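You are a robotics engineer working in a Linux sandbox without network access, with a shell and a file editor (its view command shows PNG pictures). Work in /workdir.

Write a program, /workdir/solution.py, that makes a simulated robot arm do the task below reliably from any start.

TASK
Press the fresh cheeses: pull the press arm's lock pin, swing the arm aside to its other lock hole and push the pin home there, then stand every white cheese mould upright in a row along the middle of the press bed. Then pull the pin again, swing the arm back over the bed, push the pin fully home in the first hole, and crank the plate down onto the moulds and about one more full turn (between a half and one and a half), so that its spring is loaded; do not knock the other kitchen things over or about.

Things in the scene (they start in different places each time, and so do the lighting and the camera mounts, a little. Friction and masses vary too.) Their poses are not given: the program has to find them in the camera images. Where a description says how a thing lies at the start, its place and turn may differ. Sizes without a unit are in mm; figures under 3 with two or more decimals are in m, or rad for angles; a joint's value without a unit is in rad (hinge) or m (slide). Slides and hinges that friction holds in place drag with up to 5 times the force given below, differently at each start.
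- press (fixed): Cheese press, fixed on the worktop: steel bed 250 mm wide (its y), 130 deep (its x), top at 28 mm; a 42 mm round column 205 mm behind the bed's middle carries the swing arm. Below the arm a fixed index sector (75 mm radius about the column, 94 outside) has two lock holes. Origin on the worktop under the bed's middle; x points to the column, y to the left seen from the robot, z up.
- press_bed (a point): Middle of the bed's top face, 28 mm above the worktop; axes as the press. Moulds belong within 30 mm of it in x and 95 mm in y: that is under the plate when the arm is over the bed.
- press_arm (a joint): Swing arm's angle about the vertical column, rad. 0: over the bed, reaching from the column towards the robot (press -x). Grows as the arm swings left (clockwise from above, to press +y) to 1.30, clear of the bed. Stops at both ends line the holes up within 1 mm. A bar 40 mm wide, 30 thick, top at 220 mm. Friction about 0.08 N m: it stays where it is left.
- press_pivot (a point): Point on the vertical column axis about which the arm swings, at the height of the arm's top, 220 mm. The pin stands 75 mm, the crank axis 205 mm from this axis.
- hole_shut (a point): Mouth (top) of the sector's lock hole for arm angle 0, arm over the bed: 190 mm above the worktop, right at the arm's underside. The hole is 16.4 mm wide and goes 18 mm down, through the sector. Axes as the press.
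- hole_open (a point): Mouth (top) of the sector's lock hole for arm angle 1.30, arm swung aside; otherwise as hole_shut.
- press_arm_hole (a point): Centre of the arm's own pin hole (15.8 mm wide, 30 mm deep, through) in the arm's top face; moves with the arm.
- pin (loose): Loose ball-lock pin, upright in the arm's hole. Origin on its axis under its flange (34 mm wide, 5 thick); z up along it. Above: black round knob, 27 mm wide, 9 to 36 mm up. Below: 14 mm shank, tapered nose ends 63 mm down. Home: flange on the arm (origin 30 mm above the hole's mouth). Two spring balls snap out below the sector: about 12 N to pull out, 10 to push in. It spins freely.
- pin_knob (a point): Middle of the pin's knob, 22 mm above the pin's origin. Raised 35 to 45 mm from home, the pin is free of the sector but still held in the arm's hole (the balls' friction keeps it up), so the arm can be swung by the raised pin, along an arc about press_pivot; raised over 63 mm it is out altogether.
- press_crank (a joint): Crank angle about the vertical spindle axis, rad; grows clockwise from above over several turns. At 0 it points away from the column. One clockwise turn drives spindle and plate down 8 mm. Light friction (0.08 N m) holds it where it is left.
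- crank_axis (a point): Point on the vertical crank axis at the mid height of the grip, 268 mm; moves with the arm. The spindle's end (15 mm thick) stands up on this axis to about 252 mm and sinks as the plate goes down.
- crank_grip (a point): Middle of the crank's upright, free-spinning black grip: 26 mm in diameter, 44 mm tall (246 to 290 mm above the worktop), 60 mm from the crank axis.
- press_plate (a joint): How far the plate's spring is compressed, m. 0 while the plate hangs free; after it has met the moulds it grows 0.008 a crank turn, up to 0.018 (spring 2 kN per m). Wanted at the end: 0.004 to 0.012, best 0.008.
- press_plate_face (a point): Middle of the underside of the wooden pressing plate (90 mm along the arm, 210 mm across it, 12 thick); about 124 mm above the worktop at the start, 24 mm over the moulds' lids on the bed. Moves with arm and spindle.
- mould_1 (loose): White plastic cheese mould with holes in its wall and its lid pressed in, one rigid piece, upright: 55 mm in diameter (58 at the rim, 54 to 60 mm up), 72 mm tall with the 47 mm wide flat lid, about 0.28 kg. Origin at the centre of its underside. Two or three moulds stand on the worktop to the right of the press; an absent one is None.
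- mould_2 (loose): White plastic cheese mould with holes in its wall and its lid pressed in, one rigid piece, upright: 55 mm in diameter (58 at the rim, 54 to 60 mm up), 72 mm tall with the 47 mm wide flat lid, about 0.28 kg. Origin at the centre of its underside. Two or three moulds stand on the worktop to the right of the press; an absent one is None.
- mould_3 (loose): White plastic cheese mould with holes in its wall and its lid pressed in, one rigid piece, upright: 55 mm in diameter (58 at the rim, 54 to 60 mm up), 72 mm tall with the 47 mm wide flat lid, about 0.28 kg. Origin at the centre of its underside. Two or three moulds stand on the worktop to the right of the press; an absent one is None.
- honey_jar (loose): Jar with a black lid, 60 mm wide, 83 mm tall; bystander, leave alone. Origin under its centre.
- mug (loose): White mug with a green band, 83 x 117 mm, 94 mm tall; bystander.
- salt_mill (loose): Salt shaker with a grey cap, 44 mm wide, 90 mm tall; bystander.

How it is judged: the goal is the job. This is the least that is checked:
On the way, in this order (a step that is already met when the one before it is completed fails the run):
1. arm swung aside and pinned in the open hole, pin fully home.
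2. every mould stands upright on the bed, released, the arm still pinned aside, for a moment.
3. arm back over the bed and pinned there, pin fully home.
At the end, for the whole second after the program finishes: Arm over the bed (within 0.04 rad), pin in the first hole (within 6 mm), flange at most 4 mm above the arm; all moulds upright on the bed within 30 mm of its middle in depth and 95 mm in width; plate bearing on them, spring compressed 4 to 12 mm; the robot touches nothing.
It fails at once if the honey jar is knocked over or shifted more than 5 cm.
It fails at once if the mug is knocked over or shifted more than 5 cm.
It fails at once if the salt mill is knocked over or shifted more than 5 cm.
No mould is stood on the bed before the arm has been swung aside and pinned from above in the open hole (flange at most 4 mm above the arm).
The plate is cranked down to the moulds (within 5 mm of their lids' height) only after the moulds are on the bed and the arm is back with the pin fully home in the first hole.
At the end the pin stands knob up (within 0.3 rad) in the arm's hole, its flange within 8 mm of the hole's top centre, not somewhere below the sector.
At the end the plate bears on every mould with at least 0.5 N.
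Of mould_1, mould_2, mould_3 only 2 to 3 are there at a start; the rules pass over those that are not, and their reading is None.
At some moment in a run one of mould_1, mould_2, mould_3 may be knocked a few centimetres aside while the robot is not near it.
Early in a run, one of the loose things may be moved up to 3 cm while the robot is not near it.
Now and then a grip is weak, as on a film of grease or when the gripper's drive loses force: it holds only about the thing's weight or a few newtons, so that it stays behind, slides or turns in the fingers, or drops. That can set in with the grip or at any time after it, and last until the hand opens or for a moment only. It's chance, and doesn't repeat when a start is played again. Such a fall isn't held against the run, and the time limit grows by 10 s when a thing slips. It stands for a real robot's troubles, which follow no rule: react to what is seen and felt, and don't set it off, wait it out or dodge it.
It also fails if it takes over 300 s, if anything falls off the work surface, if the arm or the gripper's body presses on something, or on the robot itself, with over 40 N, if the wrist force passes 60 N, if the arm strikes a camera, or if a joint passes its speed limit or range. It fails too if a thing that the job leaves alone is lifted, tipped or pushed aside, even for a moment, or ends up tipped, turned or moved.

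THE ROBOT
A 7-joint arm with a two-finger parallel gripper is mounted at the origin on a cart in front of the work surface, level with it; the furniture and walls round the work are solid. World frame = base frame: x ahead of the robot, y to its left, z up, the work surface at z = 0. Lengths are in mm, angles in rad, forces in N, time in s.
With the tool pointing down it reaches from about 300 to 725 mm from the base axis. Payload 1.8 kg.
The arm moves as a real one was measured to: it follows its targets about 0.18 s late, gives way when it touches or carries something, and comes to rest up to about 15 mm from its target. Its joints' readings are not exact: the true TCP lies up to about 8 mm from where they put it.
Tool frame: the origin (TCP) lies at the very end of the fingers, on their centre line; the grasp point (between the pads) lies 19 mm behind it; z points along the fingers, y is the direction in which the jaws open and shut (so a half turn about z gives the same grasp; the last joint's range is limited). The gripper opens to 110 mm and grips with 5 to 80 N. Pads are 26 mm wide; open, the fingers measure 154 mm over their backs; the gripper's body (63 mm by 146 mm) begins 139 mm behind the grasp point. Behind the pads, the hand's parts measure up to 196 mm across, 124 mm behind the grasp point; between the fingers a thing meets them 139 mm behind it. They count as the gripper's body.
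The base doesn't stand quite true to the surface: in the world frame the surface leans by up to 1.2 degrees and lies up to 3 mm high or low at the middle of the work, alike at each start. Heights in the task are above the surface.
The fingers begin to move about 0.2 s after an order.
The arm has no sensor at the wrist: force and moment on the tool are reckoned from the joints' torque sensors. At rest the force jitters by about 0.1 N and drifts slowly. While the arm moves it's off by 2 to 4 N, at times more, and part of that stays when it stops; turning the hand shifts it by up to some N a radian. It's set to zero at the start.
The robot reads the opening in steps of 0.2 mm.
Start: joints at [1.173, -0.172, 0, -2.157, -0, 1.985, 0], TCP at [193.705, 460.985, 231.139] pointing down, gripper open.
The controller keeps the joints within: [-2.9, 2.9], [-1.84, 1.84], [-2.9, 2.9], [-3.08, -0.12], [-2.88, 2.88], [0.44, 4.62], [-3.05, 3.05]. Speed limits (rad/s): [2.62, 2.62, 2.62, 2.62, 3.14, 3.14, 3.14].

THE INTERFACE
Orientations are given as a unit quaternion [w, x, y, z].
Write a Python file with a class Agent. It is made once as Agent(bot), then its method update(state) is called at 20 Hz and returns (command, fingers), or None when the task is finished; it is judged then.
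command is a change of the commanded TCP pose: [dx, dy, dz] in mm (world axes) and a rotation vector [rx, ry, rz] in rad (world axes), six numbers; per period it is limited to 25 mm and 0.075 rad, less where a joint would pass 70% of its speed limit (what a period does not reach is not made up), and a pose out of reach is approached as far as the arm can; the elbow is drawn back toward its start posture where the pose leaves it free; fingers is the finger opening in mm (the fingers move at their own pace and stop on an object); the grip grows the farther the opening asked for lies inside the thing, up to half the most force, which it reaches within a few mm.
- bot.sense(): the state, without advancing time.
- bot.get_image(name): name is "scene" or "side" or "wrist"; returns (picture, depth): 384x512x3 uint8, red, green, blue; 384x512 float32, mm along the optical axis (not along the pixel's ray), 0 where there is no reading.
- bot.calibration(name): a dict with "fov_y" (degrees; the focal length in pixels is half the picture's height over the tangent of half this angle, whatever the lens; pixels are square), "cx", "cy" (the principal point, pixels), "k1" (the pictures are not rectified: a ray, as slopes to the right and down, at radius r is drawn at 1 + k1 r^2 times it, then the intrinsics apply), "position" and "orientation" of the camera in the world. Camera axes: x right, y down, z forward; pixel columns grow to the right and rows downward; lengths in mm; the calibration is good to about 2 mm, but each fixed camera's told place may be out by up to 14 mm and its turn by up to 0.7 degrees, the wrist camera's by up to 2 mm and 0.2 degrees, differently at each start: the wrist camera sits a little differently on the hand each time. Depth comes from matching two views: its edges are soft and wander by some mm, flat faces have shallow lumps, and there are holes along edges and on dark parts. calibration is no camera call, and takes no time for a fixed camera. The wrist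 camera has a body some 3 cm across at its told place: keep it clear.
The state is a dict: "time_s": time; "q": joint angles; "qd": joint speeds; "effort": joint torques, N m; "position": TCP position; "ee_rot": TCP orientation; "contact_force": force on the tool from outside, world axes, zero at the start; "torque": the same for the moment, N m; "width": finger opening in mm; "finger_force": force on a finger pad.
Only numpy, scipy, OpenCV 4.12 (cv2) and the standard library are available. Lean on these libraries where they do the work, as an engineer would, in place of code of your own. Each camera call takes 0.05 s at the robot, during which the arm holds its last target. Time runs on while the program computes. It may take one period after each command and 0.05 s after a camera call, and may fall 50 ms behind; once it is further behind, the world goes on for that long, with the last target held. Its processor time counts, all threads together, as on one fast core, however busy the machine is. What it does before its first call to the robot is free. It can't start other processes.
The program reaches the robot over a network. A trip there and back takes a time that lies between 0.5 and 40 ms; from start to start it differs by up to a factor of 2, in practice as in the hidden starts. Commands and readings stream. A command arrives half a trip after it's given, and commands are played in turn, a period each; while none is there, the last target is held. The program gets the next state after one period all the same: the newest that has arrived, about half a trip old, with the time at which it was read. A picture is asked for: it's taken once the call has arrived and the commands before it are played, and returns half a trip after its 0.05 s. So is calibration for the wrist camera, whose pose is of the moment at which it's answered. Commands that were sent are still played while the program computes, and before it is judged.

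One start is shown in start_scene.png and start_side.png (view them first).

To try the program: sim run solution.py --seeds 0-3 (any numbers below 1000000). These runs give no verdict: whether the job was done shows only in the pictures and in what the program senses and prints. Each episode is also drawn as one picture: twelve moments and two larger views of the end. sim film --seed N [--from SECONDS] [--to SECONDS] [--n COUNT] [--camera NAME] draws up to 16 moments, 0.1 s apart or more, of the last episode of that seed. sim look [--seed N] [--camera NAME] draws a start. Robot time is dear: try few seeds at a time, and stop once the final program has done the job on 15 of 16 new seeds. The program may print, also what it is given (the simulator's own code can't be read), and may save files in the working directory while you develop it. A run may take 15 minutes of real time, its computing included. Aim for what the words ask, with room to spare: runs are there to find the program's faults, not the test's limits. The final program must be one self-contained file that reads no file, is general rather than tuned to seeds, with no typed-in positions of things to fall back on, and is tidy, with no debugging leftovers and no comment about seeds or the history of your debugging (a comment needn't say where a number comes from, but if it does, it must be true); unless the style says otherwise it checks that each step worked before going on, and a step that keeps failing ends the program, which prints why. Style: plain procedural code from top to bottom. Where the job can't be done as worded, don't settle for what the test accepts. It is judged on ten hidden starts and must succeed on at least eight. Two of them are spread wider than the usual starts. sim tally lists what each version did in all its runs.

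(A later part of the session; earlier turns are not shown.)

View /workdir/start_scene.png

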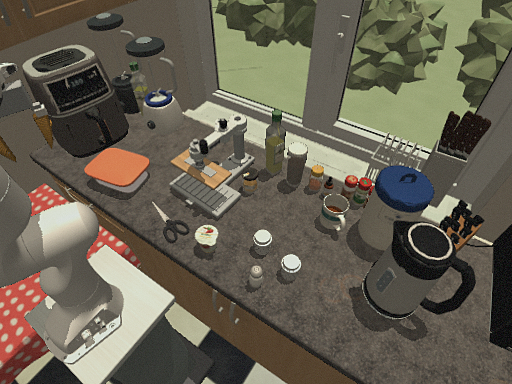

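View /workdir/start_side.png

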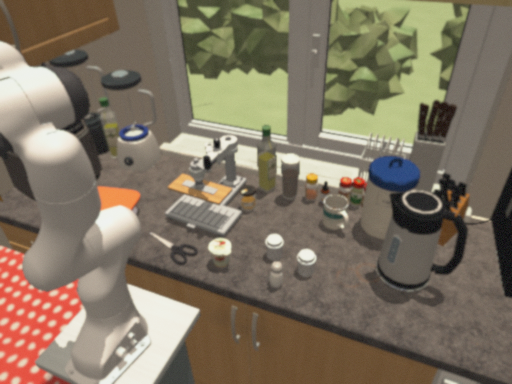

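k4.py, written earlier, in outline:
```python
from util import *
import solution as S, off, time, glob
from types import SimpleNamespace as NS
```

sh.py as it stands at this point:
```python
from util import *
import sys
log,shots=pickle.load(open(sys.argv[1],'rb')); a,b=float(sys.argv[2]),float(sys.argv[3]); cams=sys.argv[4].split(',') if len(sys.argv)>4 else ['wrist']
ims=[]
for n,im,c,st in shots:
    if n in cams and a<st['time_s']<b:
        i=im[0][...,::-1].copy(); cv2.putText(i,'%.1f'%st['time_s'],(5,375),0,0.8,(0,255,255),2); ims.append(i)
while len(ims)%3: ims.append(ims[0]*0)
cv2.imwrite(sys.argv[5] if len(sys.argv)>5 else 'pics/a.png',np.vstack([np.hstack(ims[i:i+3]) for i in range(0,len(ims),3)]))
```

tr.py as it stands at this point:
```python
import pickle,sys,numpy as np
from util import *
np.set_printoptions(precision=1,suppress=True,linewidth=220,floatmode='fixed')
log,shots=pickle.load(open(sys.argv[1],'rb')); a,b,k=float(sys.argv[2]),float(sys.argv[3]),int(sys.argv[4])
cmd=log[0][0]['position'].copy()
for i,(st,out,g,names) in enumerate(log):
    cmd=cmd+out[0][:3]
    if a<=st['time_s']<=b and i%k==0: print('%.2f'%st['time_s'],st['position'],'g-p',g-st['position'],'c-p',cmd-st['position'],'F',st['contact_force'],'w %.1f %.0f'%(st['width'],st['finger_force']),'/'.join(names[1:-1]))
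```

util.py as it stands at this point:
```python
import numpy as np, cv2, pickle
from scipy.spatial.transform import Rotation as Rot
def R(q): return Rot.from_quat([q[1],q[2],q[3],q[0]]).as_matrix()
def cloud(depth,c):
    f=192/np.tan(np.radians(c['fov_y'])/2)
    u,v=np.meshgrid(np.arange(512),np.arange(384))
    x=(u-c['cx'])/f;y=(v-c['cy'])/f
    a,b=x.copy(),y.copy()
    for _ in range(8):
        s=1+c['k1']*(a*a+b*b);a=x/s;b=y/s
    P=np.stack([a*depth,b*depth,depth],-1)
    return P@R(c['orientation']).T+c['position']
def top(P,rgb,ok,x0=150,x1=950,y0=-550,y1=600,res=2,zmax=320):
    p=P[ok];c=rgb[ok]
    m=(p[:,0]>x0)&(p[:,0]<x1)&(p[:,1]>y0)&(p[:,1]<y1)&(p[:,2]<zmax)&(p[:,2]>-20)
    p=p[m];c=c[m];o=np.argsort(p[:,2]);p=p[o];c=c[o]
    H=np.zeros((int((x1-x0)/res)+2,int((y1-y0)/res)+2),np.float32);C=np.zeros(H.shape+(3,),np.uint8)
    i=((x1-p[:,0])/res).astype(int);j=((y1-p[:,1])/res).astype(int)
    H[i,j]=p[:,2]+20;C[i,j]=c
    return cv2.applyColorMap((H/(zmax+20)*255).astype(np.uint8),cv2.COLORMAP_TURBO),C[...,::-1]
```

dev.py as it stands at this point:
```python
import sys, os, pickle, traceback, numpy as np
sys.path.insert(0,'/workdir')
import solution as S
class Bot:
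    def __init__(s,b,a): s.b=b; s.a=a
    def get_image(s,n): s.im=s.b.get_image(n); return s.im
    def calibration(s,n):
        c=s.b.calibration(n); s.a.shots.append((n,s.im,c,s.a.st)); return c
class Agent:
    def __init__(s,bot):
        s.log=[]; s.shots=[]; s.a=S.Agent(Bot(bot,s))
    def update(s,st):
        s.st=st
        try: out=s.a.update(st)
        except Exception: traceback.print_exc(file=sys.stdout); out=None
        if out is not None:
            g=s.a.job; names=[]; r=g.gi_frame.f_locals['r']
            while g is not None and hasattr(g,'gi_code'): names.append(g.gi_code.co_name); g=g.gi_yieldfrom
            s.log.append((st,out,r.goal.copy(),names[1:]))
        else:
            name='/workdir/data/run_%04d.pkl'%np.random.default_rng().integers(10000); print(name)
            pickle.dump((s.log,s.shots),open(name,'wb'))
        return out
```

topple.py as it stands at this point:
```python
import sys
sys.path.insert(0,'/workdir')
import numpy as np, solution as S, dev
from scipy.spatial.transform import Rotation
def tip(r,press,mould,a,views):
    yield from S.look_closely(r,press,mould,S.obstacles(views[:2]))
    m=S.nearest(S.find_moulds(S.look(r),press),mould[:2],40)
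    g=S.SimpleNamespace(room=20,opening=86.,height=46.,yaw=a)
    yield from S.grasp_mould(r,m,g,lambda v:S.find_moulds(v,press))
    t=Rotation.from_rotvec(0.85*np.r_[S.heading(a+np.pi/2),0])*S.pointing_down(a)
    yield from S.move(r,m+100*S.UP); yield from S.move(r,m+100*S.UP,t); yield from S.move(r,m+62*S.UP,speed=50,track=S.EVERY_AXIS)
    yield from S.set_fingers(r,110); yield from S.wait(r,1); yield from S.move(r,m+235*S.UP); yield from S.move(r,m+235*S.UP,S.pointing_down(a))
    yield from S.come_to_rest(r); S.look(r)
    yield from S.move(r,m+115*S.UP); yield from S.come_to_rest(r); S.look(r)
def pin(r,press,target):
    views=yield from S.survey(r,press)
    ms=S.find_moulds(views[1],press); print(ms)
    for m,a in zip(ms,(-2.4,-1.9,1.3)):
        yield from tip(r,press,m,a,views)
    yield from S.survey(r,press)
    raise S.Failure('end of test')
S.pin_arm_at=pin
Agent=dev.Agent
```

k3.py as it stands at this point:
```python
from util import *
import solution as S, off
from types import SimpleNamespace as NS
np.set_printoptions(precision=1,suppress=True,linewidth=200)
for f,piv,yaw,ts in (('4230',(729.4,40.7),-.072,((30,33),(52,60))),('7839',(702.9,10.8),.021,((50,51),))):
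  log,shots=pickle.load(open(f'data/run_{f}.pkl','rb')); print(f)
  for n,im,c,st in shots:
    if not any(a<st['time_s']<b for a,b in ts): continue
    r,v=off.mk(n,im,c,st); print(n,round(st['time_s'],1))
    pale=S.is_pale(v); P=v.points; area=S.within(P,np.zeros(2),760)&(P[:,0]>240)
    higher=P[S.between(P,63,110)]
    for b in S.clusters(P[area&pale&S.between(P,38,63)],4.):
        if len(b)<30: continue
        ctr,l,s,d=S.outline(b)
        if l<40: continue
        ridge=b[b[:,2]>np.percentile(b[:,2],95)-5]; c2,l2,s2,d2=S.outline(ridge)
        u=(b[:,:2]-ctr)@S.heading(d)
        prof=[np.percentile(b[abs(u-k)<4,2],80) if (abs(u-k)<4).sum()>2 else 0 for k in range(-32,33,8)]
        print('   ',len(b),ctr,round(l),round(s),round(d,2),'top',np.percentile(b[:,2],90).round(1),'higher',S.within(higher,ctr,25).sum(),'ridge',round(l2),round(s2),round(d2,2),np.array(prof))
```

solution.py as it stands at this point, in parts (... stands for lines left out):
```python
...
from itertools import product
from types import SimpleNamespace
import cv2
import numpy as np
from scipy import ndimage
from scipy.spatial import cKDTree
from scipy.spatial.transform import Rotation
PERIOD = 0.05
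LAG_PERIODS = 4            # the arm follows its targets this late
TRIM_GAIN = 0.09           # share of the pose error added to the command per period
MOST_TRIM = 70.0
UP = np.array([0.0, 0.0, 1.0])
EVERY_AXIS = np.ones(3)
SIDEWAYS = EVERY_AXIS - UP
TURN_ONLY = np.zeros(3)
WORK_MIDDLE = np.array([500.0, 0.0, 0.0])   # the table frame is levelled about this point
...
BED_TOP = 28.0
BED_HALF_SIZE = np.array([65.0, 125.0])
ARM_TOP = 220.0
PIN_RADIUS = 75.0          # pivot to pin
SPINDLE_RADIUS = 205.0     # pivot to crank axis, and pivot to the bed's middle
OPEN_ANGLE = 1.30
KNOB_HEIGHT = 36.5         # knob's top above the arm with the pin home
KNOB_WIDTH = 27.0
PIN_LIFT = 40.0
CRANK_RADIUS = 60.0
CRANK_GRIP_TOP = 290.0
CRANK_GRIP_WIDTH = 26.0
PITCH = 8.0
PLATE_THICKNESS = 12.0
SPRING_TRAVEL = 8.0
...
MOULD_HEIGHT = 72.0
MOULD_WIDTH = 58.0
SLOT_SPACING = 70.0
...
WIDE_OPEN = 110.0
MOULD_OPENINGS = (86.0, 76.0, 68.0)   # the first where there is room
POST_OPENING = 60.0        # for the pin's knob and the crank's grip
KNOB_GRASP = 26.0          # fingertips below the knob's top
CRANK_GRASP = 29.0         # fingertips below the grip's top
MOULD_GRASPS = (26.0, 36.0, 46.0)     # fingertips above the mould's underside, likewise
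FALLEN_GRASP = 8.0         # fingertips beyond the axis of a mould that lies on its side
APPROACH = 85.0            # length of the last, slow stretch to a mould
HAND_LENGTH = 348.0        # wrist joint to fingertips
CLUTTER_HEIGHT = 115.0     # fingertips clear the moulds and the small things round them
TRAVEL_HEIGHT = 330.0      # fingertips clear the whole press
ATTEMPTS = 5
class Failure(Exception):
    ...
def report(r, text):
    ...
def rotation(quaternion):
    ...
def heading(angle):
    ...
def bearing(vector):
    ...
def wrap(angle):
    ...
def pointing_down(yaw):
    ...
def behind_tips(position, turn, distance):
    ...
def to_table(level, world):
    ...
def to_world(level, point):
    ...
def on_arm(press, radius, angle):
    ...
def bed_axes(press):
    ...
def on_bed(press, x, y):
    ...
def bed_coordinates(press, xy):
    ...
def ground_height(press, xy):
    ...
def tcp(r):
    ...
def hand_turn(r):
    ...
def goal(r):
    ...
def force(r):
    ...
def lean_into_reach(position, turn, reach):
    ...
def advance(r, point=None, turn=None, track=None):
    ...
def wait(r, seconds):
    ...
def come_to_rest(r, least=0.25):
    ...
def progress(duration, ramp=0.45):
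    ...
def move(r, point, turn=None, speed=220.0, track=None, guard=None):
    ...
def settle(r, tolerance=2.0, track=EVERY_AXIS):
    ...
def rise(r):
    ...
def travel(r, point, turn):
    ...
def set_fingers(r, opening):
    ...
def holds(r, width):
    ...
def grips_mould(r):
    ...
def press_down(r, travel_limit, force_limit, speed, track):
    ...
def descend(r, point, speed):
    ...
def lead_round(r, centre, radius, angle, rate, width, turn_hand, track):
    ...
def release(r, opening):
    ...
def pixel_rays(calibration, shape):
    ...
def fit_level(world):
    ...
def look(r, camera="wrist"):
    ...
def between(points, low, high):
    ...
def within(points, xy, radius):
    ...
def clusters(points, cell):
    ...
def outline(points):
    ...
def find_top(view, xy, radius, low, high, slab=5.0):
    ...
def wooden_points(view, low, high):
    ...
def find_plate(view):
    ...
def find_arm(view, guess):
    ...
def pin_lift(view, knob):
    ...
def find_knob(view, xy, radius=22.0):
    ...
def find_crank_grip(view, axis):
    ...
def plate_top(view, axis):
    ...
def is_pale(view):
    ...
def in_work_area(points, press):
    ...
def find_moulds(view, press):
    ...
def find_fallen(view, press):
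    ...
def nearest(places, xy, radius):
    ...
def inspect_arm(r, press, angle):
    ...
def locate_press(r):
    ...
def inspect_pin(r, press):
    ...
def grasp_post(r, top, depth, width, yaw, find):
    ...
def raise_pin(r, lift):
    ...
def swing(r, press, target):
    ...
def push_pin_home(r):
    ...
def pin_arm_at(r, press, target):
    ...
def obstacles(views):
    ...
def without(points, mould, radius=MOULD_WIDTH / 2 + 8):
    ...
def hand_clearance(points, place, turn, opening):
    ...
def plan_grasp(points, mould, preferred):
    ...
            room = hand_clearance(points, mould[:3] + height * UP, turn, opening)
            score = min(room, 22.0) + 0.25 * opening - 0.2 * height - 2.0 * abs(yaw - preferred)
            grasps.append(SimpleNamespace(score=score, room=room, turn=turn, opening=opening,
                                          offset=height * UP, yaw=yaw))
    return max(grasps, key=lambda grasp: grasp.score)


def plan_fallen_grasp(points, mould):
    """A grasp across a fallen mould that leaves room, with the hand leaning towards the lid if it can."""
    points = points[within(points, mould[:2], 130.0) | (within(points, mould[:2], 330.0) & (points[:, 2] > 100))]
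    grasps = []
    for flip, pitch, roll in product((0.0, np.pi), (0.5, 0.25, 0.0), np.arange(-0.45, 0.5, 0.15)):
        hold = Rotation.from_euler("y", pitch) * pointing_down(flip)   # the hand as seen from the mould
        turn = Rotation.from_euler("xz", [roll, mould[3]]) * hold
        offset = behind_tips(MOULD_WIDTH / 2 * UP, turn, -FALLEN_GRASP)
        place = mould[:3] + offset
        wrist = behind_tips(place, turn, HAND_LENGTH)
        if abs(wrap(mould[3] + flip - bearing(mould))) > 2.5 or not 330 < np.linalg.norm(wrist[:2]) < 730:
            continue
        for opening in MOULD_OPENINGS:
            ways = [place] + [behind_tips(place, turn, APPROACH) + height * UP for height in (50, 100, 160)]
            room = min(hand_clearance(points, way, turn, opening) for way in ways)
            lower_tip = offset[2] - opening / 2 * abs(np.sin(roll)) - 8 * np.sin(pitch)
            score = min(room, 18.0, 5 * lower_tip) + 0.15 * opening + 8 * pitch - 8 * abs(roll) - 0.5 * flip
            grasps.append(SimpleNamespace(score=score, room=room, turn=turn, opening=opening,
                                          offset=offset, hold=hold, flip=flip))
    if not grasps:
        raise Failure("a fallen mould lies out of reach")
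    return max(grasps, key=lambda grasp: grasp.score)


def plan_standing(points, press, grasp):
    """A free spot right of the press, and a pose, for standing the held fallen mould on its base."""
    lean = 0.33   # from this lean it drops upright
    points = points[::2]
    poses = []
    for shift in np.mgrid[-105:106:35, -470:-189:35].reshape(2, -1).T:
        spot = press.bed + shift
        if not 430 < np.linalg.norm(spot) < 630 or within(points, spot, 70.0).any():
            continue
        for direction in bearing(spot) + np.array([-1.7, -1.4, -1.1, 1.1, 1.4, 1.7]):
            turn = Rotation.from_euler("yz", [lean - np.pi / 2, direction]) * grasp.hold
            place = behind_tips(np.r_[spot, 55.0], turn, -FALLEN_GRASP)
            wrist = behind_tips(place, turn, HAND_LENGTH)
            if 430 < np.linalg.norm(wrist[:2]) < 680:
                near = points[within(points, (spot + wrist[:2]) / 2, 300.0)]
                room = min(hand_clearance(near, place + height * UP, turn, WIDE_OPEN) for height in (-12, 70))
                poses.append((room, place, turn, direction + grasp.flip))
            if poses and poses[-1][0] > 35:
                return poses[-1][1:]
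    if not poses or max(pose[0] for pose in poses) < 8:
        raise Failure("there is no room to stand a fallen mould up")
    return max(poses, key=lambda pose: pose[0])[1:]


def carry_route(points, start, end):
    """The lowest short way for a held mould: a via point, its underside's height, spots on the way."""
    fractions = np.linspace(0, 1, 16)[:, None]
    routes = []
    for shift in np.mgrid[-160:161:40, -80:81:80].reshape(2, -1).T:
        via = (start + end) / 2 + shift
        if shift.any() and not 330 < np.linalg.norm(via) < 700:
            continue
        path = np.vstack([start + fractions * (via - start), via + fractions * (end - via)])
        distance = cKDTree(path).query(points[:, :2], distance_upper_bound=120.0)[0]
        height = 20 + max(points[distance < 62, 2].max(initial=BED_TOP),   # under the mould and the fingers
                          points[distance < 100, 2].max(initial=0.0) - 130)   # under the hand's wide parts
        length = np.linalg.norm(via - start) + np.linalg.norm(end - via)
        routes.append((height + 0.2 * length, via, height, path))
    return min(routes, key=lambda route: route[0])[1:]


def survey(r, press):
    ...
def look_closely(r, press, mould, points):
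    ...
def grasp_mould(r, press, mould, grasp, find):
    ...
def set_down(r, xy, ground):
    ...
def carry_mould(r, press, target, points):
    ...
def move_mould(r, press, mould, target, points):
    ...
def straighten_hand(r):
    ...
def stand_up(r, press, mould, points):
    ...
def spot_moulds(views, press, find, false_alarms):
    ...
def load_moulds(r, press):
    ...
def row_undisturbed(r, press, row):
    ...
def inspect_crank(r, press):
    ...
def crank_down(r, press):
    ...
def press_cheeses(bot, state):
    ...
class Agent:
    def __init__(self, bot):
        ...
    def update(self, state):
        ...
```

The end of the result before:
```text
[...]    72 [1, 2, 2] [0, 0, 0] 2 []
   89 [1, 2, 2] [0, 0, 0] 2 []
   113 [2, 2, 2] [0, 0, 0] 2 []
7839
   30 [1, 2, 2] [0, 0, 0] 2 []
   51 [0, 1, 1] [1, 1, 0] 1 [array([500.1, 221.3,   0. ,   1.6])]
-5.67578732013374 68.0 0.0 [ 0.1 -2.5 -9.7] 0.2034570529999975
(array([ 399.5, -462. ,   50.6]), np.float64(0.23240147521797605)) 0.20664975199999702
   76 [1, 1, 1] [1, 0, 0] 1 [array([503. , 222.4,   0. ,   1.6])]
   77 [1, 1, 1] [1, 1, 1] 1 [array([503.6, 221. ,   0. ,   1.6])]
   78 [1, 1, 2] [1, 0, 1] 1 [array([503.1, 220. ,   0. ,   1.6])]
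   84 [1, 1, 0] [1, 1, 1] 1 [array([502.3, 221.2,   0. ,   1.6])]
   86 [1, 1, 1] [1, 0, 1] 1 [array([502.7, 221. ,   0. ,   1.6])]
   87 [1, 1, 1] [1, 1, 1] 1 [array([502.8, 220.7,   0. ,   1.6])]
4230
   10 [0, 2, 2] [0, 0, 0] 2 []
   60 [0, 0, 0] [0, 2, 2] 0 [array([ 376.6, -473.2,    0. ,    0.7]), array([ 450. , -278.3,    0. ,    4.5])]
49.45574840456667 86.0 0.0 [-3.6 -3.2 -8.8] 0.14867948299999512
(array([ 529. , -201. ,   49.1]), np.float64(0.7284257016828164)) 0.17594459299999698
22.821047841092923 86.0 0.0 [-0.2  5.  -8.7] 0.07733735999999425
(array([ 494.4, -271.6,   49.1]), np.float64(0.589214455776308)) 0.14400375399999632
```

```bash
cd /workdir; cat > k5.py <<'E'
from k4 import *
for t,press,vs in surveys('7839',(702.9,10.8),.021):
    if round(t)!=51: continue
    m=S.find_fallen(vs[0],press)[0]; pts=S.obstacles(vs[:2])
    al,ac,h=Rot.from_euler("z",-m[3]).apply(pts-m[:3]).T; p=pts[(abs(al)>44)|(abs(ac)>36)|(h>66)]
    p=p[S.within(p,m[:2],200)]
    for pitch in (0.25,0,-.25,-.5):
      for roll in (-.45,-.3,0,.3,.45):
        turn=Rot.from_euler('xz',[roll,m[3]])*Rot.from_euler('y',pitch)*S.pointing_down(0)
        pl=m[:3]+S.behind_tips(29*S.UP,turn,-8)
        d=np.array([S.hand_clearance(q[None],pl,turn,68) for q in p[::2]])
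        print(pitch,roll,d.min().round(1),p[::2][d.argmin()]-m[:3])
    im=np.zeros((800,800,3),np.uint8)
    for q in p[np.argsort(p[:,2])]:
        c=cv2.applyColorMap(np.uint8([[min(q[2],255)]]),cv2.COLORMAP_TURBO)[0,0].tolist(); cv2.circle(im,(int(400-2*(q[1]-m[1])),int(400-2*(q[0]-m[0]))),5,c,-1)
    cv2.circle(im,(400,400),58,(255,255,255),1); cv2.imwrite('pics/a.png',im)
E
python3 k5.py
```

View /workdir/pics/a.png

```text
0.25 -0.45 -11.8 [-57.6  11.2  62.5]
0.25 -0.3 -12.4 [-52.6  11.2  67.5]
0.25 0 -5.7 [-42.6  16.2  67.5]
0.25 0.3 -9.5 [ 87.4  11.2 132.5]
0.25 0.45 -19.1 [172.4  16.2 287.5]
0 -0.45 -0.3 [-52.6  11.2  67.5]
0 -0.3 -4.8 [ 37.4  -3.8 132.5]
0 0 -12.9 [ 37.4   1.2 132.5]
0 0.3 -20.8 [ 82.4   6.2 142.5]
0 0.45 -37.0 [137.4 -23.8 247.5]
-0.25 -0.45 4.9 [ 37.4 -23.8 127.5]
-0.25 -0.3 -6.8 [ 37.4 -23.8 127.5]
-0.25 0 -12.9 [ 42.4 -23.8 127.5]
-0.25 0.3 -23.4 [ 87.4 -38.8 137.5]
-0.25 0.45 -31.8 [ 97.4 -33.8 142.5]
-0.5 -0.45 4.9 [ 37.4 -23.8 127.5]
-0.5 -0.3 -2.4 [ 42.4 -28.8 122.5]
-0.5 0 -17.0 [ 57.4 -68.8 137.5]
-0.5 0.3 -30.6 [ 82.4 -68.8 137.5]
-0.5 0.45 -31.8 [ 77.4 -68.8 137.5]
```

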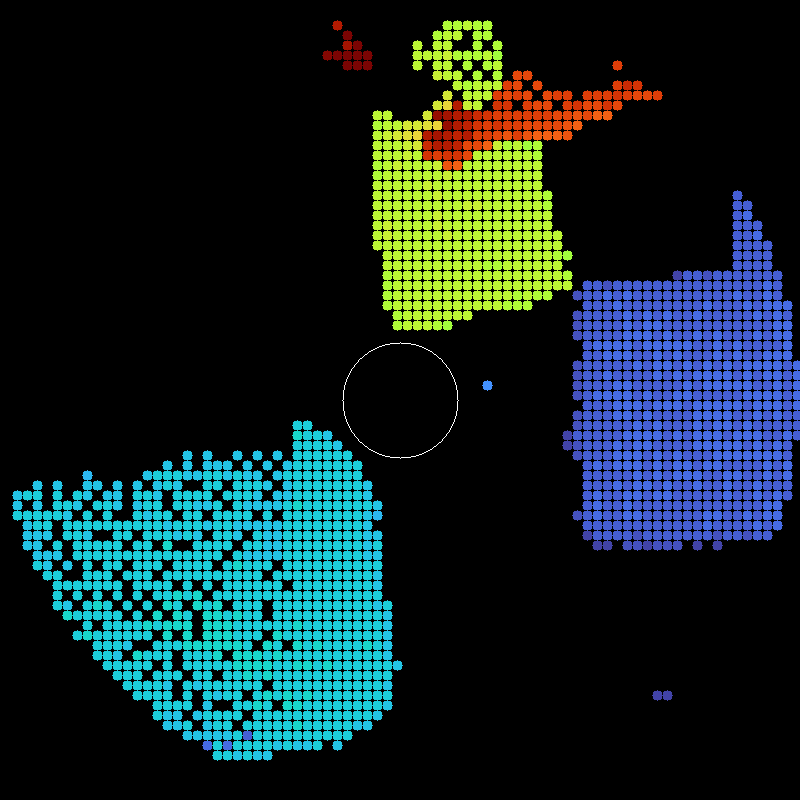

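```bash
cd /workdir; python3 - <<'E'
s=open('solution.py').read()
def rep(a,b):
    global s
    assert s.count(a)==1,(s.count(a),a)
    s=s.replace(a,b)
def block(a,b,new):
    global s
    i=s.index(a); j=s.index(b,i); s=s[:i]+new+s[j:]
block('def plan_fallen_grasp(','def carry_route(','''def plan_fallen_grasp(points, mould):
    """A grasp across a fallen mould that leaves room, with the hand leaning towards the lid if it can.

    hold and tips are the hand's turn and place as seen from the mould's middle, x towards the lid.
    """
    points = points[within(points, mould[:2], 130.0) | (within(points, mould[:2], 330.0) & (points[:, 2] > 100))]
    grasps = []
    for flip, pitch, roll, shift in product((0.0, np.pi), (0.5, 0.25, 0.0, -0.3),
                                            (0.0, -0.25, 0.25, -0.45, 0.45), (0.0, -12.0, 12.0)):
        hold = Rotation.from_euler("y", pitch) * pointing_down(flip)
        tips = behind_tips(np.array([shift, 0.0, 0.0]), hold, -FALLEN_GRASP)
        lying = Rotation.from_euler("xz", [roll, mould[3]])
        turn, offset = lying * hold, MOULD_WIDTH / 2 * UP + lying.apply(tips)
        place = mould[:3] + offset
        wrist = behind_tips(place, turn, HAND_LENGTH)
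        if abs(wrap(mould[3] + flip - bearing(mould))) > 2.5 or not 330 < np.linalg.norm(wrist[:2]) < 730:
            continue
        above = behind_tips(place, turn, APPROACH)
        for opening in MOULD_OPENINGS[::2]:
            room = min(hand_clearance(points, way, turn, opening) for way in (place, above + 60 * UP, above + 130 * UP))
            lower_tip = offset[2] - opening / 2 * abs(np.sin(roll)) - 8 * abs(np.sin(pitch))
            score = (min(room, 18.0, 5 * lower_tip) + 0.15 * opening + 8 * pitch
                     - 6 * abs(roll) - 0.15 * abs(shift) - 0.5 * flip)
            grasps.append(SimpleNamespace(score=score, room=room, turn=turn, opening=opening, offset=offset,
                                          hold=hold, tips=tips, flip=flip, pitch=pitch))
    if not grasps:
        raise Failure("a fallen mould lies out of reach")
    return max(grasps, key=lambda grasp: grasp.score)


def plan_standing(points, press, grasp):
    """The hand's place, turn and yaw for standing the held fallen mould on a free spot right of the press.

    The mould is left leaning so little that it drops upright. Held with the hand leaning
    towards its base it cannot be stood up, and is laid down there for a better grasp.
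    """
    rise_angle, middle_height = (1.24, 55.0) if grasp.pitch >= 0 else (0.0, 41.0)
    points = points[::2]
    poses = []
    for shift in np.mgrid[-105:106:35, -470:-189:35].reshape(2, -1).T:
        spot = press.bed + shift
        if not 430 < np.linalg.norm(spot) < 630 or within(points, spot, 70.0).any():
            continue
        for direction in bearing(spot) + np.array([-1.7, -1.4, -1.1, 1.1, 1.4, 1.7]):
            standing = Rotation.from_euler("yz", [-rise_angle, direction])
            place, turn = np.r_[spot, middle_height] + standing.apply(grasp.tips), standing * grasp.hold
            wrist = behind_tips(place, turn, HAND_LENGTH)
            if 430 < np.linalg.norm(wrist[:2]) < 680:
                near = points[within(points, (spot + wrist[:2]) / 2, 300.0)]
                room = min(hand_clearance(near, place + height * UP, turn, WIDE_OPEN) for height in (-12, 70))
                poses.append((room, place, turn, direction + grasp.flip))
    if not poses or max(pose[0] for pose in poses) < 8:
        raise Failure("there is no room to stand a fallen mould up")
    return max(poses, key=lambda pose: pose[0])[1:]


''')
open('solution.py','w').write(s)
E
python3 k4.py | grep -A3 -E "^   (51|60) "
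cat > topple.py <<'E'
import sys
sys.path.insert(0,'/workdir')
import numpy as np, solution as S, dev
from scipy.spatial.transform import Rotation
def tip(r,press,mould,a,views):
    v,_,_=yield from S.look_closely(r,press,mould,S.obstacles(views[:2]))
    m=S.nearest(S.find_moulds(v,press),mould[:2],40)
    g=S.SimpleNamespace(room=20,opening=86.,offset=46*S.UP,turn=S.pointing_down(a))
    yield from S.grasp_mould(r,press,m,g,S.find_moulds)
    t=Rotation.from_rotvec(0.85*np.r_[S.heading(a+np.pi/2),0])*S.pointing_down(a)
    yield from S.move(r,m+100*S.UP); yield from S.move(r,m+100*S.UP,t); yield from S.move(r,m+62*S.UP,speed=50,track=S.EVERY_AXIS)
    yield from S.set_fingers(r,110); yield from S.wait(r,.5); yield from S.straighten_hand(r)
load=S.load_moulds
def ld(r,press):
    views=yield from S.survey(r,press)
    ms=S.find_moulds(views[1],press)
    for m,a in zip(ms,(-2.4,-1.9)):
        yield from tip(r,press,m,a,views)
    yield from load(r,press)
    raise S.Failure('end of test')
S.load_moulds=ld
Agent=dev.Agent
E
sim run topple.py --seeds 5
```

```text
   51 [0, 1, 1] [1, 1, 0] 1 [array([500.1, 221.3,   0. ,   1.6])]
4.80902165663467 68.0 0.0 [-3.7 -4.9 -7.9] 0.2665519370000027
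(array([ 394.2, -462.7,   37.7]), np.float64(0.5324014752179759)) 0.31536883800000126
   76 [1, 1, 1] [1, 0, 0] 1 [array([503. , 222.4,   0. ,   1.6])]
--
   60 [0, 0, 0] [0, 2, 2] 0 [array([ 376.6, -473.2,    0. ,    0.7]), array([ 450. , -278.3,    0. ,    4.5])]
49.45574840456668 86.0 0.0 [-3.6 -3.2 -8.8] 0.1804654710000051
(array([ 598.8, -200.8,   49.1]), np.float64(0.768836018763102)) 0.24574589499999888
28.38477079445602 86.0 0.0 [-1.   5.2 -8.5] 0.10796516899999631
seed 5: ran (146.65 s, 2.34 s of it while the program computed)
  peaks (forces smoothed over 0.04 s; joint_speed as a share of its limit): {'wrist_N': 31.81, 'joint_speed': 0.39}
  printed:
       7.2 s  press: pivot at [729.8  40.5], yaw -0.073
       8.9 s  arm at -0.000 rad, pin 0.5 mm above home
      15.7 s  pin raised 41.9 mm
      20.8 s  swung to 1.345 rad
      27.1 s  arm at 1.304 rad, pin 0.5 mm above home
      34.2 s  grasping with 20 mm of room, 86 mm open
      53.6 s  grasping with 20 mm of room, 86 mm open
      73.0 s  moulds at [] from the bed's middle, 2 of 2 to go
      79.0 s  a mould has fallen over
      81.5 s  grasping with 76 mm of room, 86 mm open
     116.5 s  moulds at [[53.0, -277.0]] from the bed's middle, 2 of 2 to go
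     121.3 s  grasping with inf mm of room, 86 mm open
     138.7 s  moulds at [[6.0, 29.0]] from the bed's middle, 1 of 2 to go
     139.8 s  moulds at [[7.0, 29.0]] from the bed's middle, 1 of 2 to go
     140.8 s  moulds at [[6.0, 29.0]] from the bed's middle, 1 of 2 to go
     141.8 s  moulds at [[7.0, 29.0]] from the bed's middle, 1 of 2 to go
     142.8 s  moulds at [[6.0, 29.0]] from the bed's middle, 1 of 2 to go
     143.9 s  moulds at [[7.0, 28.0]] from the bed's middle, 1 of 2 to go
     144.9 s  moulds at [[6.0, 30.0]] from the bed's middle, 1 of 2 to go
     144.9 s  giving up: the moulds could not all be stood on the bed
    /workdir/data/run_0545.pkl
seed 5 drawn, picture: /workdir/pics/film_16_5.png
1 run
```

```bash
cd /workdir; sim film --seed 5 --from 56 --to 114 --n 16 --camera side; python3 sh.py data/run_0545.pkl 72 122 wrist,scene; python3 tr.py data/run_0545.pkl 84 114 12
```

View /workdir/pics/a.png

```text
picture: /workdir/pics/part_1_5.png
84.39 [ 335.8 -498.1  254.7] g-p [  1.7   1.6 -52.6] c-p [  1.7   1.6 -52.6] F [ 0.9 -5.4  0.1] w 86.0 0 load_moulds/stand_up/grasp_mould/move
84.99 [ 334.3 -497.6  125.3] g-p [  4.8  -0.8 -28.1] c-p [  4.8  -0.8 -28.1] F [ 0.2 -4.6  0.6] w 86.0 0 load_moulds/stand_up/grasp_mould/move
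85.59 [ 335.9 -497.4   93.4] g-p [ 3.2 -1.0  2.6] c-p [ 3.2 -1.0  2.6] F [ 1.0 -4.3 -0.2] w 86.0 0 load_moulds/stand_up/grasp_mould/come_to_rest
86.19 [ 338.5 -497.6   95.1] g-p [ 0.6 -0.8  0.9] c-p [ 0.6 -0.8  0.9] F [ 1.6 -4.7 -0.2] w 86.0 0 load_moulds/stand_up/grasp_mould/come_to_rest
86.87 [ 341.0 -498.3   94.3] g-p [  4.1   6.7 -15.3] c-p [  3.7   6.7 -15.9] F [ 0.7 -6.0 -1.7] w 86.0 0 load_moulds/stand_up/grasp_mould/descend/move
87.47 [ 351.1 -479.8   52.5] g-p [  8.5   4.6 -14.4] c-p [ 11.0   5.3 -18.7] F [ 0.8 -4.5  1.0] w 86.0 0 load_moulds/stand_up/grasp_mould/descend/move
88.07 [ 366.2 -466.0   15.8] g-p [ 0.8 -1.0  1.9] c-p [ 5.5 -1.0 -1.9] F [ 0.2 -6.8 -1.7] w 86.0 0 load_moulds/stand_up/grasp_mould/descend/settle
88.67 [ 367.3 -466.1   14.6] g-p [-0.4 -0.9  3.1] c-p [ 3.9 -2.6  4.8] F [ 0.1 -6.6 -1.5] w 86.0 0 load_moulds/stand_up/grasp_mould/descend/settle
89.27 [ 367.4 -467.7   17.0] g-p [-0.5  0.7  0.7] c-p [ 3.3 -1.8  5.4] F [ 0.9 -4.7 -1.1] w 86.0 0 load_moulds/stand_up/grasp_mould/set_fingers/wait
89.87 [ 367.8 -467.8   17.5] g-p [-2.3 -0.9  4.1] c-p [ 1.1 -3.1  8.9] F [ 1.2 -4.1 -3.2] w 52.4 40 load_moulds/stand_up/move
90.47 [ 361.3 -477.1   37.2] g-p [-8.5 -6.4 19.4] c-p [-7.7 -9.3 31.5] F [ 0.9 -4.3 -5.2] w 52.4 40 load_moulds/stand_up/move
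91.07 [ 345.6 -493.1   81.0] g-p [-5.2 -4.6  9.4] c-p [-7.9 -8.3 22.0] F [ 1.5 -4.6 -5.9] w 52.4 40 load_moulds/stand_up/move
91.67 [ 339.2 -499.4   95.8] g-p [ 0.3  1.0 11.8] c-p [-2.8 -2.0 23.3] F [ 0.2 -3.8 -4.4] w 52.4 40 load_moulds/stand_up/straighten_hand/rise/move
92.27 [ 339.9 -498.4  117.9] g-p [-0.8  0.8 36.0] c-p [-3.2 -1.4 46.1] F [ 0.8 -5.9 -7.6] w 52.4 40 load_moulds/stand_up/straighten_hand/rise/move
92.87 [ 341.1 -495.0  230.4] g-p [-3.2 -0.5 52.5] c-p [-3.8 -1.1 55.0] F [ 0.5 -3.0 -4.0] w 52.4 40 load_moulds/stand_up/straighten_hand/rise/move
93.47 [ 340.3 -491.3  319.2] g-p [-2.9 -3.6  6.7] c-p [-2.9 -3.6  6.7] F [ 0.9 -4.4 -2.3] w 52.4 40 load_moulds/stand_up/straighten_hand/move
94.07 [ 337.4 -488.1  319.1] g-p [ 0.0 -6.8  6.8] c-p [ 0.0 -6.8  6.8] F [ 0.2 -7.4 -3.5] w 52.4 40 load_moulds/stand_up/straighten_hand/move
94.67 [ 340.4 -489.8  317.3] g-p [-3.0 -5.1  8.6] c-p [-3.0 -5.1  8.6] F [ 1.8 -3.2 -3.6] w 52.4 40 load_moulds/stand_up/straighten_hand/move
95.27 [ 347.9 -496.0  322.5] g-p [-10.4   1.1   3.4] c-p [-10.4   1.1   3.4] F [ 2.1 -4.7 -2.4] w 52.4 40 load_moulds/stand_up/straighten_hand/move
95.87 [ 359.2 -473.8  319.4] g-p [24.1 40.7  6.0] c-p [24.1 40.7  6.0] F [ 4.2 -5.3 -2.0] w 52.4 40 load_moulds/stand_up/move
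96.47 [ 437.3 -365.5  320.1] g-p [24.5 38.4  4.3] c-p [24.5 38.4  4.3] F [ 2.8 -2.4 -2.7] w 52.4 40 load_moulds/stand_up/move
97.07 [ 508.6 -255.4  318.9] g-p [31.6 34.2  4.5] c-p [31.6 34.2  4.5] F [ 4.1 -3.1 -3.0] w 52.4 40 load_moulds/stand_up/move
97.67 [ 552.9 -183.3  313.8] g-p [  7.1 -11.3   9.3] c-p [  7.1 -11.3   9.3] F [ 1.7 -1.6 -2.7] w 52.4 40 load_moulds/stand_up/move
98.27 [ 553.7 -186.7  314.3] g-p [ 6.2 -7.9  8.9] c-p [ 6.2 -7.9  8.9] F [ 1.4 -1.2 -2.9] w 52.4 40 load_moulds/stand_up/move
98.87 [ 553.6 -187.4  314.0] g-p [ 6.4 -7.2  9.1] c-p [ 6.4 -7.2  9.1] F [ 4.1 -2.1 -2.8] w 52.4 40 load_moulds/stand_up/move
99.47 [ 553.3 -188.2  313.8] g-p [ 6.7 -6.4  9.4] c-p [ 6.7 -6.4  9.4] F [ 2.1 -1.6 -2.5] w 52.4 40 load_moulds/stand_up/move
100.07 [ 558.8 -191.8  316.9] g-p [ 1.2 -2.7  6.3] c-p [ 1.2 -2.7  6.3] F [ 2.9  0.2 -1.1] w 52.4 40 load_moulds/stand_up/move
100.67 [ 555.6 -201.9  312.2] g-p [ 4.4  7.3 10.7] c-p [ 4.4  7.3 10.7] F [-0.5 -3.6 -2.7] w 52.4 40 load_moulds/stand_up/move
101.27 [ 554.3 -198.1  274.7] g-p [  6.5   2.0 -46.5] c-p [  6.5   2.0 -46.5] F [ 1.2 -4.1 -2.5] w 52.4 40 load_moulds/stand_up/move
101.87 [ 555.0 -198.1  142.2] g-p [  6.9   0.1 -26.5] c-p [  6.9   0.1 -26.5] F [ 0.7 -3.0 -4.6] w 52.4 40 load_moulds/stand_up/move
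102.47 [ 558.9 -198.6  102.5] g-p [ 3.2  0.4 -4.8] c-p [8.2 0.5 3.1] F [-0.6 -3.1 -5.1] w 52.4 40 load_moulds/stand_up/move
103.07 [ 561.0 -198.1   76.0] g-p [  1.4  -0.7 -13.3] c-p [ 7.6 -0.0 -8.5] F [-0.4 -2.3 -3.5] w 52.4 40 load_moulds/stand_up/move
103.67 [ 560.4 -197.8   41.3] g-p [ 2.1 -1.4  1.0] c-p [10.1 -1.8  6.6] F [-0.4 -2.4 -3.1] w 52.4 40 load_moulds/stand_up/settle
104.27 [ 562.5 -197.6   40.6] g-p [ 0.1 -1.5  1.7] c-p [ 9.2 -2.8  9.1] F [-3.5 -2.4 -4.3] w 52.4 40 load_moulds/stand_up/settle/come_to_rest
104.87 [ 564.4 -197.7   42.5] g-p [-1.8 -1.4 -0.2] c-p [ 7.3 -2.7  7.3] F [-1.3 -2.7 -4.6] w 52.4 40 load_moulds/stand_up/settle/come_to_rest
105.47 [ 565.7 -198.1   42.6] g-p [-3.0 -1.1 -9.0] c-p [ 4.2 -3.2 -1.6] F [-0.9 -3.9 -3.3] w 52.4 40 load_moulds/stand_up/press_down
106.07 [ 565.2 -198.0   38.0] g-p [-0.7 -0.5 -3.7] c-p [ 1.1 -1.3 -1.4] F [-0.9 -4.4  2.0] w 52.4 40 load_moulds/stand_up/release/move
106.67 [ 565.3 -197.6   38.1] g-p [-0.0 -0.5 -0.0] c-p [-0.0 -0.5 -0.0] F [ 0.2 -4.1  3.5] w 52.4 40 load_moulds/stand_up/release/set_fingers/wait
107.27 [ 566.0 -194.5   38.5] g-p [-0.8 -3.6 -0.5] c-p [-0.8 -3.6 -0.5] F [-0.7 -4.9  0.5] w 110.0 0 load_moulds/stand_up/wait
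107.87 [ 565.5 -194.7   38.7] g-p [-0.3 -3.2  9.2] c-p [-0.6 -5.1  8.8] F [-1.0 -4.0 -0.1] w 110.0 0 load_moulds/stand_up/rise/move
108.47 [ 568.0 -198.8   80.3] g-p [-3.3  1.7 21.7] c-p [-5.2 -0.6 29.0] F [ 0.4 -3.0 -0.1] w 110.0 0 load_moulds/stand_up/rise/move
109.07 [ 565.3 -196.2  114.7] g-p [-0.9 -0.2 25.9] c-p [-3.5 -1.8 32.3] F [-0.3 -4.0 -1.3] w 110.0 0 load_moulds/stand_up/rise/move
109.67 [ 568.5 -192.4  221.7] g-p [-5.4 -2.0 47.7] c-p [-6.2 -2.4 49.6] F [ 0.2 -2.2 -0.3] w 110.0 0 load_moulds/stand_up/rise/move
110.27 [ 566.5 -189.6  322.4] g-p [-3.8 -3.9  0.8] c-p [-3.8 -3.9  0.8] F [-1.3 -4.6  0.6] w 110.0 0 load_moulds/stand_up/move
110.87 [ 559.4 -189.3  316.9] g-p [ 3.3 -4.2  6.2] c-p [ 3.3 -4.2  6.2] F [ 0.1 -3.6  2.0] w 110.0 0 load_moulds/stand_up/move
111.47 [ 560.1 -182.4  321.5] g-p [  2.5 -11.1   1.7] c-p [  2.5 -11.1   1.7] F [ 1.1 -1.8 -1.0] w 110.0 0 load_moulds/stand_up/straighten_hand/move
112.07 [ 560.1 -189.7  320.5] g-p [ 2.5 -3.9  2.7] c-p [ 2.5 -3.9  2.7] F [-1.2 -1.4  0.4] w 110.0 0 load_moulds/stand_up/straighten_hand/move
112.67 [ 560.2 -190.3  320.7] g-p [ 2.4 -3.3  2.4] c-p [ 2.4 -3.3  2.4] F [ 2.9 -2.5 -0.6] w 110.0 0 load_moulds/stand_up/straighten_hand/move
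113.27 [ 560.0 -191.1  320.7] g-p [ 2.6 -2.4  2.4] c-p [ 2.6 -2.4  2.4] F [ 2.4 -0.9 -0.1] w 110.0 0 load_moulds/stand_up/straighten_hand/move
113.87 [ 563.8 -173.8  320.4] g-p [-10.4  41.9   1.7] c-p [-10.4  41.9   1.7] F [ 3.2 -4.7  1.6] w 110.0 0 load_moulds/survey/travel/move
```

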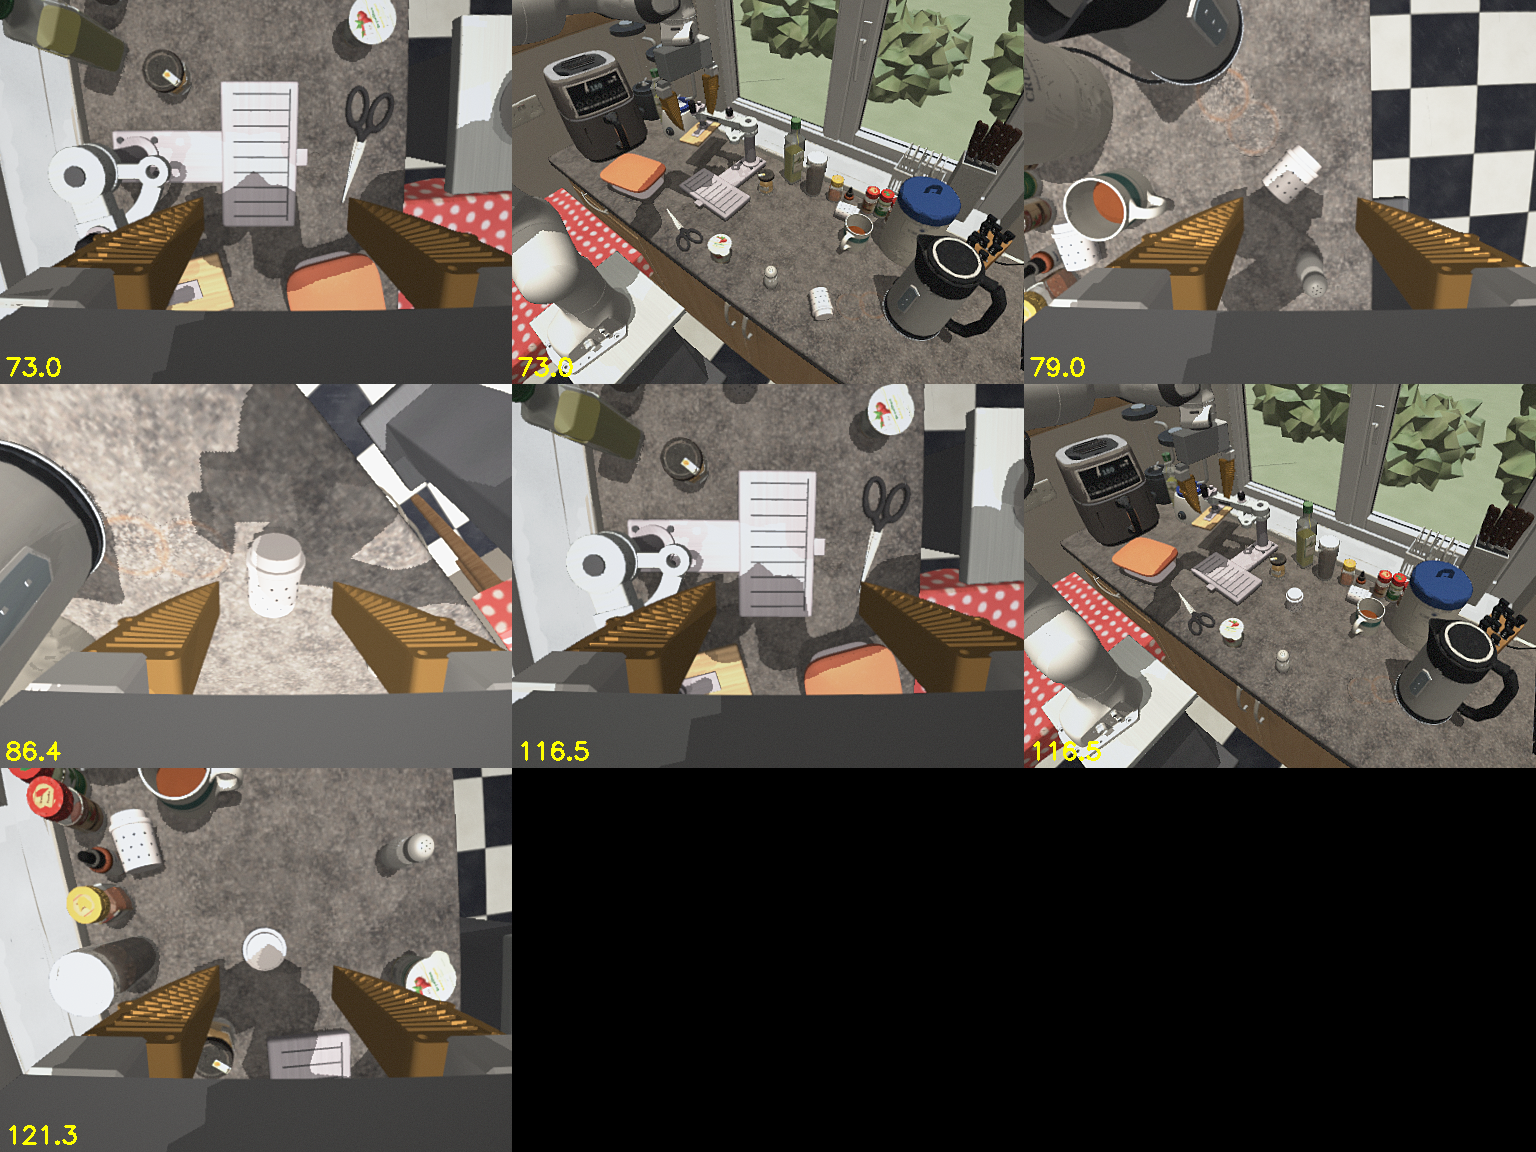

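```bash
cd /workdir; cat > chk.py <<'E'
from util import *
import solution as S, off, sys
np.set_printoptions(precision=1,suppress=True,linewidth=200)
ims=[]
for f in sys.argv[1:]:
    log,shots=pickle.load(open(f'data/run_{f}.pkl','rb'))
    sc=[x for x in shots if x[0]=='scene']
    a,b=sc[1][1][0].astype(float),sc[-1][1][0].astype(float)
    d=np.abs(cv2.GaussianBlur(a-b,(0,0),.8)).max(2)
    im=np.hstack([b[...,::-1],np.dstack([np.clip(d*4,0,255)]*3)]).astype(np.uint8)
    im=np.hstack([im[90:320,80:420],im[90:320,592:932]]); cv2.putText(im,f,(5,220),0,.6,(0,255,255),2)
    ims.append(cv2.resize(im,None,fx=1.4,fy=1.4,interpolation=cv2.INTER_CUBIC))
if len(ims)%2: ims.append(ims[0]*0)
cv2.imwrite('pics/a.png',np.vstack([np.hstack(ims[i:i+2]) for i in range(0,len(ims),2)]))
E
sim run dev.py --seeds 6-9
```

```text
seed 6: ran (34.86 s, 0.6 s of it while the program computed)
  peaks (forces smoothed over 0.04 s; joint_speed as a share of its limit): {'wrist_N': 28.23, 'joint_speed': 0.38}
  printed:
       7.8 s  press: pivot at [717.8   7.3], yaw -0.037
       9.5 s  arm at -0.002 rad, pin 0.3 mm above home
      16.5 s  pin raised 38.5 mm
      21.6 s  swung to 1.370 rad
      27.6 s  arm at 1.304 rad, pin 0.1 mm above home
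      29.5 s  moulds at [[164.0, -160.0], [-172.0, -317.0]] from the bed's middle, 2 of 2 to go
      33.3 s  grasping with -3 mm of room, 68 mm open
      33.3 s  giving up: there is no room for the fingers round a mould
    /workdir/data/run_7584.pkl
seed 7: ran (125.46 s, 0.99 s of it while the program computed)
  peaks (forces smoothed over 0.04 s; joint_speed as a share of its limit): {'wrist_N': 31.05, 'joint_speed': 0.45}
  printed:
       7.6 s  press: pivot at [720.4  46.9], yaw -0.081
       9.4 s  arm at 0.011 rad, pin 0.5 mm above home
      16.0 s  pin raised 41.5 mm
      21.1 s  swung to 1.364 rad
      27.3 s  arm at 1.307 rad, pin 0.4 mm above home
      29.3 s  moulds at [[-53.0, -333.0], [99.0, -264.0]] from the bed's middle, 2 of 2 to go
      33.6 s  grasping with 25 mm of room, 86 mm open
      51.3 s  moulds at [[9.0, 31.0], [-99.0, -364.0]] from the bed's middle, 1 of 2 to go
      56.0 s  grasping with 26 mm of room, 86 mm open
      77.4 s  moulds at [[6.0, -36.0], [8.0, 31.0]] from the bed's middle, 0 of 2 to go
      79.6 s  arm at 1.301 rad, pin 0.3 mm above home
      85.9 s  pin raised 42.5 mm
      91.1 s  swung to -0.034 rad
      97.3 s  arm at -0.011 rad, pin 0.4 mm above home
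      97.3 s  walls [0.49 0.68] stray 0.06 of 119
      98.9 s  plate 22.7 mm above the lids
     123.9 s  plate 0.3 mm above the lids, -0.00 turns to go
     123.9 s  walls [0.09 0.17] stray 0.06 of 34
     123.9 s  giving up: a mould moved while the plate was cranked down
    /workdir/data/run_6993.pkl
seed 8: ran (155.35 s, 1.26 s of it while the program computed)
  peaks (forces smoothed over 0.04 s; joint_speed as a share of its limit): {'wrist_N': 28.0, 'joint_speed': 0.41}
  printed:
       7.6 s  press: pivot at [710.3  87.4], yaw 0.076
       9.4 s  arm at -0.001 rad, pin 0.3 mm above home
      16.1 s  pin raised 41.9 mm
      21.2 s  swung to 1.360 rad
      27.2 s  arm at 1.296 rad, pin 0.4 mm above home
      29.1 s  moulds at [[-105.0, -309.0], [-65.0, -360.0], [4.0, -366.0]] from the bed's middle, 3 of 3 to go
      33.6 s  grasping with 22 mm of room, 86 mm open
      55.0 s  moulds at [[6.0, 64.0], [-65.0, -362.0], [6.0, -366.0]] from the bed's middle, 2 of 3 to go
      59.6 s  grasping with 23 mm of room, 86 mm open
      79.8 s  moulds at [[7.0, 64.0], [6.0, -4.0], [-66.0, -360.0]] from the bed's middle, 1 of 3 to go
      84.5 s  grasping with inf mm of room, 86 mm open
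     105.5 s  moulds at [[6.0, 65.0], [6.0, -4.0], [5.0, -75.0]] from the bed's middle, 0 of 3 to go
     108.5 s  arm at 1.301 rad, pin 0.4 mm above home
     114.5 s  pin raised 42.5 mm
     119.7 s  swung to -0.044 rad
     126.1 s  arm at -0.013 rad, pin 0.3 mm above home
     126.1 s  walls [0.93 0.86 0.95] stray 0.05 of 266
     127.7 s  plate 26.3 mm above the lids
     153.8 s  plate 0.3 mm above the lids, 0.00 turns to go
     153.8 s  walls [0.36 0.22 0.85] stray 0.08 of 156
     153.8 s  giving up: a mould moved while the plate was cranked down
    /workdir/data/run_7500.pkl
seed 9: ran (148.04 s, 1.29 s of it while the program computed)
  peaks (forces smoothed over 0.04 s; joint_speed as a share of its limit): {'wrist_N': 28.92, 'joint_speed': 0.4}
  printed:
       7.7 s  press: pivot at [730.3  26.1], yaw 0.080
       9.5 s  arm at 0.001 rad, pin 0.2 mm above home
      16.3 s  pin raised 42.1 mm
      21.4 s  swung to 1.346 rad
      27.5 s  arm at 1.307 rad, pin 0.3 mm above home
      29.5 s  moulds at [[-56.0, -364.0], [86.0, -288.0]] from the bed's middle, 2 of 2 to go
      33.8 s  grasping with 26 mm of room, 86 mm open
      52.3 s  moulds at [[-43.0, 74.0], [-57.0, -365.0]] from the bed's middle, 2 of 2 to go
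      55.8 s  grasping with 21 mm of room, 86 mm open
      72.2 s  moulds at [[3.0, 29.0], [-60.0, -364.0]] from the bed's middle, 1 of 2 to go
      76.8 s  grasping with inf mm of room, 86 mm open
      97.1 s  moulds at [[3.0, 29.0], [6.0, -41.0]] from the bed's middle, 0 of 2 to go
     100.0 s  arm at 1.306 rad, pin 0.3 mm above home
     106.2 s  pin raised 40.9 mm
     111.4 s  swung to -0.026 rad
     117.8 s  arm at -0.002 rad, pin 0.2 mm above home
     117.8 s  walls [0.75 0.81] stray 0.03 of 177
     119.4 s  plate 26.2 mm above the lids
     146.5 s  plate -0.1 mm above the lids, -0.00 turns to go
     146.5 s  walls [0.27 0.26] stray 0.20 of 75
     146.5 s  giving up: a mould moved while the plate was cranked down
    /workdir/data/run_9652.pkl
seed 6 drawn, picture: /workdir/pics/film_20_6.png
seed 7 drawn, picture: /workdir/pics/film_20_7.png
seed 8 drawn, picture: /workdir/pics/film_20_8.png
seed 9 drawn, picture: /workdir/pics/film_20_9.png
4 run
```

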